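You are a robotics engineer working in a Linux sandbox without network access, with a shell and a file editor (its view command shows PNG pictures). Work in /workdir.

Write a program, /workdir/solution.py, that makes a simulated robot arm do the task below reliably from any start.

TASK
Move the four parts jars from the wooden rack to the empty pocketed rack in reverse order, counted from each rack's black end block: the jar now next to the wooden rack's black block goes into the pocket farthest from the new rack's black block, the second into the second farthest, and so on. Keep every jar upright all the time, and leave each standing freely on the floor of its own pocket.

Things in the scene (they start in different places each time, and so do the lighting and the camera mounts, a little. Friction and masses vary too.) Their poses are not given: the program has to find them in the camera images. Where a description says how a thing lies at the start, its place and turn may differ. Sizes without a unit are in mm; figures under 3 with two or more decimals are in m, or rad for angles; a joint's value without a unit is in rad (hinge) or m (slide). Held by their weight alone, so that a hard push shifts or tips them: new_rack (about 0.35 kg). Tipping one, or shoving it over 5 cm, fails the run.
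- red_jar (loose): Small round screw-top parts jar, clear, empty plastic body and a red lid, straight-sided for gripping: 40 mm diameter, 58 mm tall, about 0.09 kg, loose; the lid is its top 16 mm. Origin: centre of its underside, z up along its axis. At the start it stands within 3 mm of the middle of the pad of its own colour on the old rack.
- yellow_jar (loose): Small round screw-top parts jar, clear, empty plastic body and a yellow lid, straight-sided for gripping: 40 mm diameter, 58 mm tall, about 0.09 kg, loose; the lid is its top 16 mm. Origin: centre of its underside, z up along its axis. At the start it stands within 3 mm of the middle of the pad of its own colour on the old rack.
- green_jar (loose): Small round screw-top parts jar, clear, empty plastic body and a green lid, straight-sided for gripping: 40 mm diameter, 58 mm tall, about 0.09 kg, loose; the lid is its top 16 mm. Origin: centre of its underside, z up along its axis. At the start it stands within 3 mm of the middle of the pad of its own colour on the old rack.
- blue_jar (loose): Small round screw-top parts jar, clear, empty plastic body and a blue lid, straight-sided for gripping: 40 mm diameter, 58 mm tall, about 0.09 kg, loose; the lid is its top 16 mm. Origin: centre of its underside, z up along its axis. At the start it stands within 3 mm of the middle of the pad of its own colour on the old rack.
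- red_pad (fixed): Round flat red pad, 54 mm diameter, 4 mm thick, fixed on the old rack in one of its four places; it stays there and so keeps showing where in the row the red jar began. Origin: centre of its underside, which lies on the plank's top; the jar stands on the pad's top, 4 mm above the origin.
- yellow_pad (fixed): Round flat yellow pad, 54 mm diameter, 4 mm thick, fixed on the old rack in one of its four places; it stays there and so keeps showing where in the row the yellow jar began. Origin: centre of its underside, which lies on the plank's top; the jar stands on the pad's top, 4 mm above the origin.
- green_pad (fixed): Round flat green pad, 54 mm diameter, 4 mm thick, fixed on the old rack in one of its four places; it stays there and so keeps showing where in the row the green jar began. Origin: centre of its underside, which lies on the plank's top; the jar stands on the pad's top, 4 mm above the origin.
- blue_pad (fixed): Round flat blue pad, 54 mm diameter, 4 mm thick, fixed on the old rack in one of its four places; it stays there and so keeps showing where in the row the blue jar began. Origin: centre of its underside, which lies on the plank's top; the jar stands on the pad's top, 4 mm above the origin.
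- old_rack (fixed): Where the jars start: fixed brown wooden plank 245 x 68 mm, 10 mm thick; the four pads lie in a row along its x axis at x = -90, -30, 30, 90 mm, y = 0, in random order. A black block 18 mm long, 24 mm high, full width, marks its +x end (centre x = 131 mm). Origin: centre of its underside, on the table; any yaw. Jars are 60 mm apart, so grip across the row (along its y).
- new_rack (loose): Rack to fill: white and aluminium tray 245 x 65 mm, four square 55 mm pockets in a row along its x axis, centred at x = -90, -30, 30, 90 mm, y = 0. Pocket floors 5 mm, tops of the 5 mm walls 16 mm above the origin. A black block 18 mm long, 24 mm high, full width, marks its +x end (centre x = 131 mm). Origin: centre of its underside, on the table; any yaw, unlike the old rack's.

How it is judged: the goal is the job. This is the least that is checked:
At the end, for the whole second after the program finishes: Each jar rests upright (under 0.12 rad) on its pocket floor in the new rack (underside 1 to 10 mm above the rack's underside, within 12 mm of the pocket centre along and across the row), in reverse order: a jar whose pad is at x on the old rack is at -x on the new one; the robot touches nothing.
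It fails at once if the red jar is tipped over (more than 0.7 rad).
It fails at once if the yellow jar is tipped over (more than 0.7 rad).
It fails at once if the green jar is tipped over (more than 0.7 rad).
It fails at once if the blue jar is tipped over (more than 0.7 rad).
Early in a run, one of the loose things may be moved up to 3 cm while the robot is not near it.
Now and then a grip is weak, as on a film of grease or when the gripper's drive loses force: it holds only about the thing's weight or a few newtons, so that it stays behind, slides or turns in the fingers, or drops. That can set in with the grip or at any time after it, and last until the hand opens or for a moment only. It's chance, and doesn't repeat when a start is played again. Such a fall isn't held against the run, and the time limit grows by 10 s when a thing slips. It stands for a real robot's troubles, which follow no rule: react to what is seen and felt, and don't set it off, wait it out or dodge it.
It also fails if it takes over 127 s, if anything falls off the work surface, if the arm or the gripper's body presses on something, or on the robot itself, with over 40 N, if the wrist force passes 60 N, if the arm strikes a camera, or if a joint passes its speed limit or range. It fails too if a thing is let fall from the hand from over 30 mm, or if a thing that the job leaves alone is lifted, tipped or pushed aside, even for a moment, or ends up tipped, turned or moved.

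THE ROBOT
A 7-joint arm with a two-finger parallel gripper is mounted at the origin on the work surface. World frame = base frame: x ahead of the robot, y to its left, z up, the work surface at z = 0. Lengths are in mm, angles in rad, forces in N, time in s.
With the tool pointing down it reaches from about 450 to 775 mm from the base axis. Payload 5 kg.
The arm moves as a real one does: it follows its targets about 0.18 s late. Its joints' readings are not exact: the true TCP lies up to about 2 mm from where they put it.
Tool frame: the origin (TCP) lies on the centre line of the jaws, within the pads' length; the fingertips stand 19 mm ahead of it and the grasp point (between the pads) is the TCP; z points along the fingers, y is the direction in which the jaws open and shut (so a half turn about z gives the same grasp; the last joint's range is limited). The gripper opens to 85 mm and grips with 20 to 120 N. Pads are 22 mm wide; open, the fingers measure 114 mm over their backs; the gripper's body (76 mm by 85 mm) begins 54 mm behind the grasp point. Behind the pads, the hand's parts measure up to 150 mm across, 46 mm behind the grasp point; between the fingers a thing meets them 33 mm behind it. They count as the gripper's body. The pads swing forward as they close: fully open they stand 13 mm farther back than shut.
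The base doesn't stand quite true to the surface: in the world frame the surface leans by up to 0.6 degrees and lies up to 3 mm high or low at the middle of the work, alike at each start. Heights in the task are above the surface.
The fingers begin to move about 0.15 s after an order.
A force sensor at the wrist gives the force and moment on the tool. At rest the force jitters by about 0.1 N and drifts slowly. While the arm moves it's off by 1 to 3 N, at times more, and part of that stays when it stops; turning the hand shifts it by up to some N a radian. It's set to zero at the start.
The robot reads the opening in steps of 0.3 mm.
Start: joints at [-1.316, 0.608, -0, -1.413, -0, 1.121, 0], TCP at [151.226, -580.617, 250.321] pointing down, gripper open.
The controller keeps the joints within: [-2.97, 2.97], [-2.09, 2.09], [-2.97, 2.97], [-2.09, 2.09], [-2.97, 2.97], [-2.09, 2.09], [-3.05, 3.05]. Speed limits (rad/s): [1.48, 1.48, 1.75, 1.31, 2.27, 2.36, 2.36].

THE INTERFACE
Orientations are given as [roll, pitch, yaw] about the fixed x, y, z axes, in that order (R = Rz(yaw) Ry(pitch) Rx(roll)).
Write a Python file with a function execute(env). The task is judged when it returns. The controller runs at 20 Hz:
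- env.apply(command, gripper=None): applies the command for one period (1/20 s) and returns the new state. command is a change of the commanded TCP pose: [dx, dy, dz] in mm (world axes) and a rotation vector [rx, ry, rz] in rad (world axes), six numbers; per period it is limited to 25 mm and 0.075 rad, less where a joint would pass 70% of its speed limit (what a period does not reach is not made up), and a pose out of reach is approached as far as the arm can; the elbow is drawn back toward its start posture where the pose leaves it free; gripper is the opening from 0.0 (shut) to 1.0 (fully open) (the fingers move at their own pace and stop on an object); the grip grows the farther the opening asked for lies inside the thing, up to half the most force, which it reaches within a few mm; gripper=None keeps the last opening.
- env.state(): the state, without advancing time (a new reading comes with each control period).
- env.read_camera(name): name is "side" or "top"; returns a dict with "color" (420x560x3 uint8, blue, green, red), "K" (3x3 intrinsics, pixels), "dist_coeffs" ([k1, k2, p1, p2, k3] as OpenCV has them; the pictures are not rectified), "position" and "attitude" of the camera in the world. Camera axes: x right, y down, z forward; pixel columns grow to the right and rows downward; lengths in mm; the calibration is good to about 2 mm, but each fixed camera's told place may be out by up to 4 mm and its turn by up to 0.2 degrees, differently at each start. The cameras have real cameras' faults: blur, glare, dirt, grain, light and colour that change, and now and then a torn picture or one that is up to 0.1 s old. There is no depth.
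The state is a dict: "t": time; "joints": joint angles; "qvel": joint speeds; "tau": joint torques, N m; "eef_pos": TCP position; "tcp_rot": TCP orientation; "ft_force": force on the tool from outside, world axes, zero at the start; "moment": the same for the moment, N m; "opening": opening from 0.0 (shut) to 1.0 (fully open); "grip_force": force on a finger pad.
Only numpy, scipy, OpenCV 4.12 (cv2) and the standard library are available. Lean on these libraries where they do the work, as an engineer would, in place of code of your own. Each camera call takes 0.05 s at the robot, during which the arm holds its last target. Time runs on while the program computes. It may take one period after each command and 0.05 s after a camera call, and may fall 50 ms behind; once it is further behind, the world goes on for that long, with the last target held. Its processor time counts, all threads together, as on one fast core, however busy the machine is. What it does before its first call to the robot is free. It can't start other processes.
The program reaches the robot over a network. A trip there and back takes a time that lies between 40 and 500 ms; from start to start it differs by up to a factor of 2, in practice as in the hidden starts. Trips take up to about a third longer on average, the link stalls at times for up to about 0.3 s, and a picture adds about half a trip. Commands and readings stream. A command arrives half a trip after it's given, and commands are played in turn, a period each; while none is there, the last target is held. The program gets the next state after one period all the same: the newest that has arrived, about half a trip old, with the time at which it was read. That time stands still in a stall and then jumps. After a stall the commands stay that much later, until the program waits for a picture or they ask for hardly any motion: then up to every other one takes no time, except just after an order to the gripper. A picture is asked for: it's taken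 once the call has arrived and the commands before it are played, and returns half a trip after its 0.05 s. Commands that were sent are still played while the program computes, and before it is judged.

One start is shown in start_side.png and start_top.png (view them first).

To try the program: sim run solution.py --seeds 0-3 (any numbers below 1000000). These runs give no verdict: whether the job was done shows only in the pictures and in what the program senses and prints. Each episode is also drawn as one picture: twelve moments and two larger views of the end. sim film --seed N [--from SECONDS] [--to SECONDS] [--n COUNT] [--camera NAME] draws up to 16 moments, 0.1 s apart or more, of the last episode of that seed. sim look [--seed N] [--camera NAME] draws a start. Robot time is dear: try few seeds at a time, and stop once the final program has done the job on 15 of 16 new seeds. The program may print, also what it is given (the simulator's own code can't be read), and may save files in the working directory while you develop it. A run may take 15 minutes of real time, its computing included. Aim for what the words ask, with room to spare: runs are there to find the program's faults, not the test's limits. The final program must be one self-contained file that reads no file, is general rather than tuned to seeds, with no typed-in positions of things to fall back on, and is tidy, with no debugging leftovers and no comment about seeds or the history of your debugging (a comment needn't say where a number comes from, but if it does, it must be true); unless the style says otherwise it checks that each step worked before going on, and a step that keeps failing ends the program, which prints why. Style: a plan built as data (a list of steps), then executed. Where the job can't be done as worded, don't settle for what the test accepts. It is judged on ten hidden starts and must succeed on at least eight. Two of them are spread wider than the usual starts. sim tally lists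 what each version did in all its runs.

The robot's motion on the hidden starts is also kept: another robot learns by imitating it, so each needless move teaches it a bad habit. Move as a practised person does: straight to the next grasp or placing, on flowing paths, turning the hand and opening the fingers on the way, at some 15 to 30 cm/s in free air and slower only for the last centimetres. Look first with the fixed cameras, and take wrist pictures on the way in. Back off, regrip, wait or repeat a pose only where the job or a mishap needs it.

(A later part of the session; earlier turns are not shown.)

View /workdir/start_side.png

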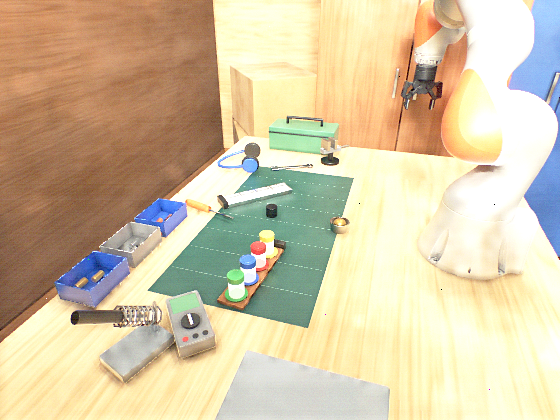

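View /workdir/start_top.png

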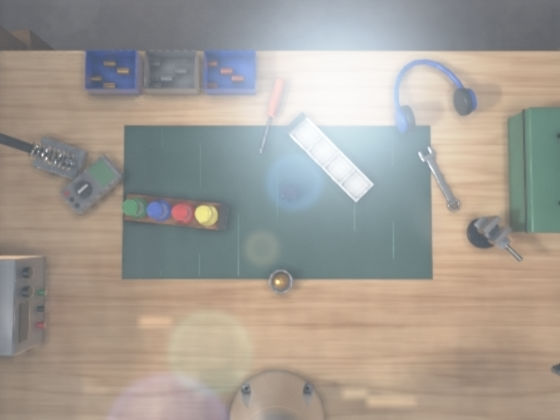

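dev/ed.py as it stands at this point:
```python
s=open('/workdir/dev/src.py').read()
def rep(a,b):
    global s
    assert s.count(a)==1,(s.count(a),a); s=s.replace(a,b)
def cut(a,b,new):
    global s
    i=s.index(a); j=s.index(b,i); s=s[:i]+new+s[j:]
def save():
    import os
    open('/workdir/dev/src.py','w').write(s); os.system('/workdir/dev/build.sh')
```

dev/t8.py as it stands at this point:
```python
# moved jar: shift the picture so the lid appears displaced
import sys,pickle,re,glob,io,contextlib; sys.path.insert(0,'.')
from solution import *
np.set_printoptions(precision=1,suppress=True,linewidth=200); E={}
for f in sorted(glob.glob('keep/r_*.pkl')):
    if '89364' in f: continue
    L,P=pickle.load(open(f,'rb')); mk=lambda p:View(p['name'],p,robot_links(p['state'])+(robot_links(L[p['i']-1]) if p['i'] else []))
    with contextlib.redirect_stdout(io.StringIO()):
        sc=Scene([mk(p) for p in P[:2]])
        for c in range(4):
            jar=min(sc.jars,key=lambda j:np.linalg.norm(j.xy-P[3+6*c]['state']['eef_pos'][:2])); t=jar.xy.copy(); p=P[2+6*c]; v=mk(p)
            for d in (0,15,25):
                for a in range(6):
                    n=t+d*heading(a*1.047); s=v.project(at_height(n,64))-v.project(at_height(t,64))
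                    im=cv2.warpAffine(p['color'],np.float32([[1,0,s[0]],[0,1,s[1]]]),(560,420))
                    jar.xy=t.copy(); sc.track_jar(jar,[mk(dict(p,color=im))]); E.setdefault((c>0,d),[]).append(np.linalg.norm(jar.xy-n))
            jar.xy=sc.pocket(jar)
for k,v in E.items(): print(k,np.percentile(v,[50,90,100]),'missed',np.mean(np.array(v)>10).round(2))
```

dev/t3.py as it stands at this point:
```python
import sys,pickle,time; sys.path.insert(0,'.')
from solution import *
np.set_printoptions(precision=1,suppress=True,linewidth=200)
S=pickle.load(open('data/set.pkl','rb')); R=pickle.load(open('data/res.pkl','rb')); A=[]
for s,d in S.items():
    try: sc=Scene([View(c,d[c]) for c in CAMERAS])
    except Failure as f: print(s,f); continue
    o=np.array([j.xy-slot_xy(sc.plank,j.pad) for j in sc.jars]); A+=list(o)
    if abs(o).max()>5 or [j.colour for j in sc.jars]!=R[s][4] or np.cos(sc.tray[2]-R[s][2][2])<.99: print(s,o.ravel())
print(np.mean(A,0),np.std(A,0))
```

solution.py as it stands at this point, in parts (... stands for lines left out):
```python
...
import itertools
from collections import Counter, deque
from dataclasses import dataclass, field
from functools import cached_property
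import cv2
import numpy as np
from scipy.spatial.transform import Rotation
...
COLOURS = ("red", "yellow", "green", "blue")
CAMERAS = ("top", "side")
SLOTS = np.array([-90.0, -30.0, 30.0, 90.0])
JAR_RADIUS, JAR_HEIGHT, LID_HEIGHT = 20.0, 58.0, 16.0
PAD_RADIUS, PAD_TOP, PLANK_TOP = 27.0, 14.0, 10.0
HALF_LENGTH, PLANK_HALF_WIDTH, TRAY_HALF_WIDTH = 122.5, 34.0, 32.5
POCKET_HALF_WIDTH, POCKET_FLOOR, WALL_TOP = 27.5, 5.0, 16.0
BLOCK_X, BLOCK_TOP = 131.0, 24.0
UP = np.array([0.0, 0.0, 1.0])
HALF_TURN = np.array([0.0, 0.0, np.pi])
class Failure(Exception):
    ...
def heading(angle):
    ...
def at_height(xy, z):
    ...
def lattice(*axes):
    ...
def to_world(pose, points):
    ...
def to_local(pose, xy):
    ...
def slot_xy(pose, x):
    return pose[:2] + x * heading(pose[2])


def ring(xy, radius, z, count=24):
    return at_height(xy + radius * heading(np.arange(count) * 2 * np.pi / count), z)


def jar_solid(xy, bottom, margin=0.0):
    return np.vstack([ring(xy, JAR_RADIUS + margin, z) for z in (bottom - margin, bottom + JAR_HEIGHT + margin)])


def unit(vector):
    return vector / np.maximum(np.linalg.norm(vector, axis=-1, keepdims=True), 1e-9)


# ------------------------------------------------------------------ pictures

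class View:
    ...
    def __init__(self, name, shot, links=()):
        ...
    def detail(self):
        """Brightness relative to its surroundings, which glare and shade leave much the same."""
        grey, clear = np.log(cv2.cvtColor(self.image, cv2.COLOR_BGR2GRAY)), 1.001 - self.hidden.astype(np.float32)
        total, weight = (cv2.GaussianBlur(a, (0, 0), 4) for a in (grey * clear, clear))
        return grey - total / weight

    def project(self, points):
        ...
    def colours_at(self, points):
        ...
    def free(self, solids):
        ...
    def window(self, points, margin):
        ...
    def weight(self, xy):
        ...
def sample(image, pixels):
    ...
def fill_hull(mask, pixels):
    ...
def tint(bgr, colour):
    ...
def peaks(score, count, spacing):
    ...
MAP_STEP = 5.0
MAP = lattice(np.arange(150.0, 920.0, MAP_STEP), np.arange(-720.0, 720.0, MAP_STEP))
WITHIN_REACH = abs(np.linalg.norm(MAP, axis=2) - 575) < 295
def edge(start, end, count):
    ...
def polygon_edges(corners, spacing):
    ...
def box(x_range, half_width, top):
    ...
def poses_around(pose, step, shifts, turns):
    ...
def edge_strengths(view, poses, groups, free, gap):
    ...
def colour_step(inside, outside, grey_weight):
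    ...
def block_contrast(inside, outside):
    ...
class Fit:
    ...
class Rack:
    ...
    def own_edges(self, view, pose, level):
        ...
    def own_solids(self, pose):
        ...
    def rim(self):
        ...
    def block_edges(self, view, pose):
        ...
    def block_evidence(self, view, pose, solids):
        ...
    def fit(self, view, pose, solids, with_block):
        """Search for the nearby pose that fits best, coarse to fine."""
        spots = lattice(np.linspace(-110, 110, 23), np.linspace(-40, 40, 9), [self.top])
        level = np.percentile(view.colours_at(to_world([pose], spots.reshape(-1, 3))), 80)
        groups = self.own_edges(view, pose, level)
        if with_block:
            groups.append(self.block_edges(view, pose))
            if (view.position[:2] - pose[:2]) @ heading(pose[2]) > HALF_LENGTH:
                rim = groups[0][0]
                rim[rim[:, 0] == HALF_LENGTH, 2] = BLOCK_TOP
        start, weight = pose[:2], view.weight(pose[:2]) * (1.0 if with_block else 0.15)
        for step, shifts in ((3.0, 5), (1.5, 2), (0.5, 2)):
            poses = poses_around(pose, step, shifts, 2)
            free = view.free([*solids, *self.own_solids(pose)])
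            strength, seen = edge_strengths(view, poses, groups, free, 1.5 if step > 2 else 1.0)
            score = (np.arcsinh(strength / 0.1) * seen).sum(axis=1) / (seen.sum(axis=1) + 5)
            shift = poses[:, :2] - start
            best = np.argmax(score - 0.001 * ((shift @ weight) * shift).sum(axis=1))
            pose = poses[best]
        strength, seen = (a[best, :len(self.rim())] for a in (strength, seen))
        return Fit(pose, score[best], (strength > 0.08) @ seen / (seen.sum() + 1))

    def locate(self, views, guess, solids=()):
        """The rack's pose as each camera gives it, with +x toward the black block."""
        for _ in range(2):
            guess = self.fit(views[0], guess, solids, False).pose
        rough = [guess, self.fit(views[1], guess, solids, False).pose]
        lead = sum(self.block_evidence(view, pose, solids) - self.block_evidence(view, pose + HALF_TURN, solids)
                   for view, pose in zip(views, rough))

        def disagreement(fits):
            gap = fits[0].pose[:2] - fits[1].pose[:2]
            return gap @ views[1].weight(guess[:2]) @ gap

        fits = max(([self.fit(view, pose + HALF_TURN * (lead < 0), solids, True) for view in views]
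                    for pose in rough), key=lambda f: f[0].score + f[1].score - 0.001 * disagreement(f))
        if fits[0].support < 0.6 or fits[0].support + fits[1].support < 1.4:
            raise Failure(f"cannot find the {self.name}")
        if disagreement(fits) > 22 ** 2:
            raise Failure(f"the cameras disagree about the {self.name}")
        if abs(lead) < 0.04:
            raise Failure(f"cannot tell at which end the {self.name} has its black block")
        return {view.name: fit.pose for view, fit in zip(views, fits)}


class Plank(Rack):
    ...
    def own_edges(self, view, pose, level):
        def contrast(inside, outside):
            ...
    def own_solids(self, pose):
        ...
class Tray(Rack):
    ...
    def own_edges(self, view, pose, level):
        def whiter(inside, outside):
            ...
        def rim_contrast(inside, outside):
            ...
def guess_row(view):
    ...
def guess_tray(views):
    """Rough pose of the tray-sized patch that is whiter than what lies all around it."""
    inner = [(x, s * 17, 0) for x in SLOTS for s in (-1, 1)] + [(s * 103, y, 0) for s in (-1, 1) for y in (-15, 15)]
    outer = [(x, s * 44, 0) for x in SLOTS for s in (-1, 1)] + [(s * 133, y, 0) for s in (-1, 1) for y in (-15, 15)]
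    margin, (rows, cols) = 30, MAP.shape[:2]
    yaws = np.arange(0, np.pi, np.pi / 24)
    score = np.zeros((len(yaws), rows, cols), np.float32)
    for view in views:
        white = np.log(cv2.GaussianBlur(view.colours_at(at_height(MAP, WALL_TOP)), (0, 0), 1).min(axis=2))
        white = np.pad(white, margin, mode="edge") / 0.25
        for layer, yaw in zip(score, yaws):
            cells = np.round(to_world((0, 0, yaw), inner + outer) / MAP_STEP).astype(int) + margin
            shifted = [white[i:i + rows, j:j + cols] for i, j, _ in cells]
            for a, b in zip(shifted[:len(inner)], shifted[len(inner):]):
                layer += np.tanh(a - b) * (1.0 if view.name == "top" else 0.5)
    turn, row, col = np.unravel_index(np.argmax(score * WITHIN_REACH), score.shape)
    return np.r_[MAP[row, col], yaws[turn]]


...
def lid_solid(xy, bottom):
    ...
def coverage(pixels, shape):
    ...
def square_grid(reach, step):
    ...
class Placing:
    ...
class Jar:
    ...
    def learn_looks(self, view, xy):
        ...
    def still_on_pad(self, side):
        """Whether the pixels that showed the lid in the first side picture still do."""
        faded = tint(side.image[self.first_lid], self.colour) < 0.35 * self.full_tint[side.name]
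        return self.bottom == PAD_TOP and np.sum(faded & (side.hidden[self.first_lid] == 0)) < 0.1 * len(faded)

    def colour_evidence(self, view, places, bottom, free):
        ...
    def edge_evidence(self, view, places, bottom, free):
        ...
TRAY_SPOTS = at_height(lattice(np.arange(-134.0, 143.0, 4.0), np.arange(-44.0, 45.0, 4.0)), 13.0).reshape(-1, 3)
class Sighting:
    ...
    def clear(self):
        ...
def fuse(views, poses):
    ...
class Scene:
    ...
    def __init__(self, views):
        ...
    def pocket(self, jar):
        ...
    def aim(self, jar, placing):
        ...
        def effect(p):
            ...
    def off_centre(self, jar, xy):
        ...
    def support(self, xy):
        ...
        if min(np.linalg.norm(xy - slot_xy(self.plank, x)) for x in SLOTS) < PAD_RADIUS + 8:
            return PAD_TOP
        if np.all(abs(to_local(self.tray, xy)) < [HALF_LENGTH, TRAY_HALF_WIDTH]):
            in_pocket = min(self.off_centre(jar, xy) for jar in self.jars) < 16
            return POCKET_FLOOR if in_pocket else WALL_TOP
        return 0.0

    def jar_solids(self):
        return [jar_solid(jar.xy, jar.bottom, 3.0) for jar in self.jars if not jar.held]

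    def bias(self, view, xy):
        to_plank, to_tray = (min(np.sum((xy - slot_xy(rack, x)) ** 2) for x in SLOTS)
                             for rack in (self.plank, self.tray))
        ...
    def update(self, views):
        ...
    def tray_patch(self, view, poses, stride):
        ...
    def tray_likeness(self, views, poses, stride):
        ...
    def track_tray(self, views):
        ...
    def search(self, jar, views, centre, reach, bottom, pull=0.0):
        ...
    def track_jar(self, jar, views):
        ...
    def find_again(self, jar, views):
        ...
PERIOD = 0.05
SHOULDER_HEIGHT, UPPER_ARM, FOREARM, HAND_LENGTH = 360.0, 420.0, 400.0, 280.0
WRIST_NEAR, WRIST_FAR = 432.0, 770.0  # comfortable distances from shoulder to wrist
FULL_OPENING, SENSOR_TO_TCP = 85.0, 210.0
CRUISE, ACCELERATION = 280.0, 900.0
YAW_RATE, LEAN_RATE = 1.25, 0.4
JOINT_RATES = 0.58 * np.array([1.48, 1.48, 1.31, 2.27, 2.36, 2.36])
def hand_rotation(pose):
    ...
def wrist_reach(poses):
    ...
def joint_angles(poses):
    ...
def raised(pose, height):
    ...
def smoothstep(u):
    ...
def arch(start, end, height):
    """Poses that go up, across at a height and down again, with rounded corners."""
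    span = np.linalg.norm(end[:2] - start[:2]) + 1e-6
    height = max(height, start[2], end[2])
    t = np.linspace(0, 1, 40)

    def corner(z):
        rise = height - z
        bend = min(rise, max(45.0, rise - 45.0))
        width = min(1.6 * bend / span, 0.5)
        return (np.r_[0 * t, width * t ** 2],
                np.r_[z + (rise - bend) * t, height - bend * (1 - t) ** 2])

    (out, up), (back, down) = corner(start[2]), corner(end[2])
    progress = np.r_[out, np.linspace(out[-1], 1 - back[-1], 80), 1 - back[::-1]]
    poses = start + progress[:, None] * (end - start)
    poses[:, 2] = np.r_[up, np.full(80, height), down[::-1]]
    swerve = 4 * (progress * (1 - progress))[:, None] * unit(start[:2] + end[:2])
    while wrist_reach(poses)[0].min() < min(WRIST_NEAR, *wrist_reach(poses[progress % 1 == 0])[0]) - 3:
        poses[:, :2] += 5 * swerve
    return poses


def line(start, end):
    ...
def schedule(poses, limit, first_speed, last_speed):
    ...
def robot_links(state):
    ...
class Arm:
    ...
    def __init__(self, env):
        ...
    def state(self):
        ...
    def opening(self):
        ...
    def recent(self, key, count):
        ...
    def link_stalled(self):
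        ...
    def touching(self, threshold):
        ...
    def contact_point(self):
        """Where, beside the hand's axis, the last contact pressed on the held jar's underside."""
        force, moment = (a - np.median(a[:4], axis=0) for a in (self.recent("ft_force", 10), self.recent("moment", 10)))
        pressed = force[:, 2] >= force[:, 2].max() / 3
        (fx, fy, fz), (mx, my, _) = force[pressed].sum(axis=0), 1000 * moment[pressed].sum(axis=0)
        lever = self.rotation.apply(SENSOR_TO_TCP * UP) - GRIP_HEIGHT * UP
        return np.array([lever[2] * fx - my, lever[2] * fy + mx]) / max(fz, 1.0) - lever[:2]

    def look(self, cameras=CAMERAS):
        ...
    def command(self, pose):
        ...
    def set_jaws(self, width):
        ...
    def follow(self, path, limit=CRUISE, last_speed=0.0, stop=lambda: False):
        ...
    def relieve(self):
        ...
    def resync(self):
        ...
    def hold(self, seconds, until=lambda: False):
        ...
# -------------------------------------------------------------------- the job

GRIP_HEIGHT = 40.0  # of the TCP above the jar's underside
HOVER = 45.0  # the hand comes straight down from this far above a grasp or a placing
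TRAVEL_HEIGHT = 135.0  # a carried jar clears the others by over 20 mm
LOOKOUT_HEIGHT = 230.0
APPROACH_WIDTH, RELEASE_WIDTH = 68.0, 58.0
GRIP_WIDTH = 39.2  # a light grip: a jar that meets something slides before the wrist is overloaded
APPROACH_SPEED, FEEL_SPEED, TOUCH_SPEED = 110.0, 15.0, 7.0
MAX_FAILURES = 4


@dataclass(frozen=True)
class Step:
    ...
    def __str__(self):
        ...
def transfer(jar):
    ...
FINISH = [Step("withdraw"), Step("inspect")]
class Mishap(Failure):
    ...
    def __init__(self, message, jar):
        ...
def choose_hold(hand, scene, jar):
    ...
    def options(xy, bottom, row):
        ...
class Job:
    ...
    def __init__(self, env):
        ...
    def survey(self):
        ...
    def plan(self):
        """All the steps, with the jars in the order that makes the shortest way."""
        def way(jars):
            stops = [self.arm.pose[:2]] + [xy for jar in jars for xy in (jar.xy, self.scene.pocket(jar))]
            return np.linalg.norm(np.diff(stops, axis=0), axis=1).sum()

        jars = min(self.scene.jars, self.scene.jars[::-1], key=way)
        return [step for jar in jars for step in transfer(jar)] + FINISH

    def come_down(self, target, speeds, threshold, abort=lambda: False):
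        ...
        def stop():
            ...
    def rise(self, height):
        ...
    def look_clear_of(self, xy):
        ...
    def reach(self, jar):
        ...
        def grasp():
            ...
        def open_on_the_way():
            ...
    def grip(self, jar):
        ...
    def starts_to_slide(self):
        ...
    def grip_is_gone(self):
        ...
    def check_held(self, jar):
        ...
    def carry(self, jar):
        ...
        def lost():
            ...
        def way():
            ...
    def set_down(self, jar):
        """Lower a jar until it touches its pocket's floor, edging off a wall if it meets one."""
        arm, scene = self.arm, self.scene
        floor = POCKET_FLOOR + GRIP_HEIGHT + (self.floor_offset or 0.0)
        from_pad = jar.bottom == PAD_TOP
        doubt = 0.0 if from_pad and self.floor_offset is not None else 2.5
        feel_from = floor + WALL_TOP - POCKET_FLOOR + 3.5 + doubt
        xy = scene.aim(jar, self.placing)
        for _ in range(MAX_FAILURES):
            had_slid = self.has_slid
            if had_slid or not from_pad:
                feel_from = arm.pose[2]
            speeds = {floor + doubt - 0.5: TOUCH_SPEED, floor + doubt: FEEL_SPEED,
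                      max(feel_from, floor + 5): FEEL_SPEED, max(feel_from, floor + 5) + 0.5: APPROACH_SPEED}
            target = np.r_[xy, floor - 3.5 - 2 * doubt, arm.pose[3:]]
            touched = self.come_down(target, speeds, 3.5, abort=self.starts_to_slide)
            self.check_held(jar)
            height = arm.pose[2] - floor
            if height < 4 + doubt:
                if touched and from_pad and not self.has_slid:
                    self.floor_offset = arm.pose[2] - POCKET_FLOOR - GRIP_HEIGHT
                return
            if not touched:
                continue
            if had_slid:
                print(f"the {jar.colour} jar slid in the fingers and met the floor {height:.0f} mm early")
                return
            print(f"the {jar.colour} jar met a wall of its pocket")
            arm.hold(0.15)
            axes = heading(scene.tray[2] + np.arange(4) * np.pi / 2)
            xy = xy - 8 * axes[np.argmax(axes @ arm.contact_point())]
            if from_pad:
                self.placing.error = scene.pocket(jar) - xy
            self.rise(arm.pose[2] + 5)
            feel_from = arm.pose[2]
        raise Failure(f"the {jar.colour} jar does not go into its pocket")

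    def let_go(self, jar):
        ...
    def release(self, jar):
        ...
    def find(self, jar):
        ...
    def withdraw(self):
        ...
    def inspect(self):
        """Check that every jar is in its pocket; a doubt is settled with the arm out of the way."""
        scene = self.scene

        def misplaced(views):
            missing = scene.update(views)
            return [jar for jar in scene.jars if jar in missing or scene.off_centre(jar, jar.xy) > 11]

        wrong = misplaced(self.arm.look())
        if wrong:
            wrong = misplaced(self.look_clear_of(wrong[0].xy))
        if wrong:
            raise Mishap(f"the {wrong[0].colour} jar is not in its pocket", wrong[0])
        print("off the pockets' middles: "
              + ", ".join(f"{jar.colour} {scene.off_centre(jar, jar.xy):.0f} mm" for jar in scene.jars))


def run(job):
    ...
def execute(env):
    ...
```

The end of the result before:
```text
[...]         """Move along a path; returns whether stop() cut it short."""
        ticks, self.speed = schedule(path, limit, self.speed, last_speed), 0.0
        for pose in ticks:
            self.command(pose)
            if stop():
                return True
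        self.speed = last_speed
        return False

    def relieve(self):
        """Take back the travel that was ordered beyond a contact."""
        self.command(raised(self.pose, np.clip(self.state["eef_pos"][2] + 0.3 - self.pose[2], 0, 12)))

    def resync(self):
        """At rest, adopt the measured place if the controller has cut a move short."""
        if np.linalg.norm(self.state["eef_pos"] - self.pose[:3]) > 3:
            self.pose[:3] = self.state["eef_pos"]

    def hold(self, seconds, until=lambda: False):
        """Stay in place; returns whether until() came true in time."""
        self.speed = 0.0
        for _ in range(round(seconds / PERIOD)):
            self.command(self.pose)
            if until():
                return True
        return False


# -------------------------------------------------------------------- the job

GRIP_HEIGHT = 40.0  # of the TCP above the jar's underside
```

```bash
cd /workdir/dev; python3 - <<'E'
from ed import *
rep("np.sum(faded & (side.hidden[self.first_lid] == 0)) < 0.1 * len(faded)","faded.sum() < 0.1 * len(faded)")
rep('''    while wrist_reach(poses)[0].min() < min(WRIST_NEAR, *wrist_reach(poses[progress % 1 == 0])[0]) - 3:
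        poses[:, :2] += 5 * swerve
''','''    nearest = min(WRIST_NEAR, *wrist_reach(poses[progress % 1 == 0])[0]) - 3
    for _ in range(60):
        if wrist_reach(poses)[0].min() >= nearest:
            break
        poses[:, :2] += 5 * swerve
''')
rep("    swerve = 4 *","\n    # Bow the path outward as far as it takes to keep the wrist off the base.\n    swerve = 4 *")
rep("if fits[0].support < 0.6 or fits[0].support + fits[1].support < 1.4:","if fits[0].support + 0.4 * fits[1].support < 0.9:")
rep("GRIP_WIDTH = 39.2  # a light grip: a jar that meets something slides before the wrist is overloaded","GRIP_WIDTH = 39.2  # a light grip, which gives a little when the jar is set down")
cut('''        print("off the pockets' middles''',"\n\ndef run(","")
cut("def jar_solid","def unit",'''def jar_solid(xy, bottom, margin=0.0):
    heights = bottom - margin, bottom + JAR_HEIGHT + margin
    return np.vstack([ring(xy, JAR_RADIUS + margin, z) for z in heights])


''')
rep("        grey, clear = np.log(cv2.cvtColor(self.image, cv2.COLOR_BGR2GRAY)), 1.001 - self.hidden.astype(np.float32)\n","        grey = np.log(cv2.cvtColor(self.image, cv2.COLOR_BGR2GRAY))\n        clear = 1.001 - self.hidden.astype(np.float32)\n")
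cut("    inner = [(x, s * 17","    margin, (rows",'''    def frame(half_length, half_width):
        return ([(x, y, 0) for x in SLOTS for y in (-half_width, half_width)]
                + [(x, y, 0) for x in (-half_length, half_length) for y in (-15, 15)])

    inner, outer = frame(103, 17), frame(133, 44)
''')
rep('''        force, moment = (a - np.median(a[:4], axis=0) for a in (self.recent("ft_force", 10), self.recent("moment", 10)))
''','''        readings = self.recent("ft_force", 10), self.recent("moment", 10)
        force, moment = (a - np.median(a[:4], axis=0) for a in readings)
''')
rep('''            if (view.position[:2] - pose[:2]) @ heading(pose[2]) > HALF_LENGTH:
''','''            if to_local(pose, view.position[:2])[0] > HALF_LENGTH:  # the block's top hides the rim's end
''')
rep('''            speeds = {floor + doubt - 0.5: TOUCH_SPEED, floor + doubt: FEEL_SPEED,
                      max(feel_from, floor + 5): FEEL_SPEED, max(feel_from, floor + 5) + 0.5: APPROACH_SPEED}
''','''            speeds = {floor + doubt - 0.5: TOUCH_SPEED, floor + doubt: FEEL_SPEED,
                      feel_from: FEEL_SPEED, feel_from + 0.5: APPROACH_SPEED}
''')
rep("        doubt = 0.0 if from_pad and self.floor_offset is not None else 2.5\n","        doubt = 0.0 if from_pad and self.floor_offset is not None else 2.5  # about the floor's height\n")
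rep('"""All the steps, with the jars in the order that makes the shortest way."""','"""All the steps, working along the row from the end that makes the shorter way."""')
rep('''Lengths are in mm, angles''','''The two fixed cameras locate both racks, and a list of steps is planned from that.  Further
pictures, taken on the way in and while the fingers move, follow whatever shifts.  Each jar
is set down by touch, and where it is then seen improves the aim for the next one.

Lengths are in mm, angles''')
save()
E
cd ..; python3 dev/t8.py; python3 dev/t3.py;  OMP_NUM_THREADS=1 python3 dev/t2.py | tail -1; awk 'length>115' solution.py; grep -n trace solution.py; tail -45 solution.py | head -18; sim run solution.py --seeds 1000-1007
```

```text
(False, 0) [0. 0. 0.] missed 0.0
(False, 15) [ 1.9 15.  37.2] missed 0.22
(False, 25) [ 2.1 25.  35.6] missed 0.29
(True, 0) [0. 0. 0.] missed 0.0
(True, 15) [ 3.8 15.  15. ] missed 0.25
(True, 25) [ 3.7 25.  25. ] missed 0.21
[0. 0.] [0. 0.]
[ 0.53  0.43  0.    0.59  0.38  0.29  0.59  1.32  1.27  0.    2.05  0.8   1.53  2.75 14.  ]
        for lost in [jar, *scene.update(views)]:
            if not scene.find_again(lost, views) and not scene.find_again(lost, arm.look()):
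                raise Failure(f"the {lost.colour} jar is nowhere to be seen upright")

    def withdraw(self):
        self.rise(TRAVEL_HEIGHT)

    def inspect(self):
        """Check that every jar is in its pocket; a doubt is settled with the arm out of the way."""
        scene = self.scene

        def misplaced(views):
            missing = scene.update(views)
            return [jar for jar in scene.jars if jar in missing or scene.off_centre(jar, jar.xy) > 11]

        wrong = misplaced(self.arm.look())
        if wrong:
            wrong = misplaced(self.look_clear_of(wrong[0].xy))
seed 1000: ran (32.9 s, 0.72 s of it while the program computed)
  peaks (forces smoothed over 0.04 s; joint_speed as a share of its limit): {'wrist_N': 29.08, 'joint_speed': 0.35}
  printed:
    the new rack has moved by 26 mm
    done: all four jars stand in their pockets
seed 1001: ran (36.16 s, 0.54 s of it while the program computed)
  peaks (forces smoothed over 0.04 s; joint_speed as a share of its limit): {'wrist_N': 30.27, 'joint_speed': 0.55}
  printed:
    the new rack has moved by 27 mm
    done: all four jars stand in their pockets
seed 1002: ran (32.54 s, 0.61 s of it while the program computed)
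  peaks (forces smoothed over 0.04 s; joint_speed as a share of its limit): {'wrist_N': 32.88, 'joint_speed': 0.43}
  printed:
    the new rack has moved by 22 mm
    done: all four jars stand in their pockets
seed 1003: ran (32.02 s, 0.55 s of it while the program computed)
  peaks (forces smoothed over 0.04 s; joint_speed as a share of its limit): {'wrist_N': 30.45, 'joint_speed': 0.58}
  printed:
    the new rack has moved by 29 mm
    done: all four jars stand in their pockets
seed 1004: ran (34.38 s, 0.42 s of it while the program computed)
  peaks (forces smoothed over 0.04 s; joint_speed as a share of its limit): {'wrist_N': 31.07, 'joint_speed': 0.53}
  printed:
    the new rack has moved by 28 mm
    done: all four jars stand in their pockets
seed 1005: ran (30.95 s, 0.53 s of it while the program computed)
  peaks (forces smoothed over 0.04 s; joint_speed as a share of its limit): {'wrist_N': 28.88, 'joint_speed': 0.57}
  printed:
    the new rack has moved by 21 mm
    done: all four jars stand in their pockets
seed 1006: ran (30.35 s, 0.54 s of it while the program computed)
  peaks (forces smoothed over 0.04 s; joint_speed as a share of its limit): {'wrist_N': 34.61, 'joint_speed': 0.34}
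  printed:
    the new rack has moved by 24 mm
    done: all four jars stand in their pockets
seed 1007: ran (2.66 s, 0.46 s of it while the program computed)
  peaks (forces smoothed over 0.04 s; joint_speed as a share of its limit): {'wrist_N': 0.03, 'joint_speed': 0.0}
  printed:
    stopped: cannot find the wooden rack
seed 1000 drawn, picture: /workdir/pics/film_35_1000.png
seed 1001 drawn, picture: /workdir/pics/film_35_1001.png
seed 1002 drawn, picture: /workdir/pics/film_35_1002.png
seed 1003 drawn, picture: /workdir/pics/film_35_1003.png
seed 1004 drawn, picture: /workdir/pics/film_35_1004.png
seed 1005 drawn, picture: /workdir/pics/film_35_1005.png
seed 1006 drawn, picture: /workdir/pics/film_35_1006.png
8 run
```

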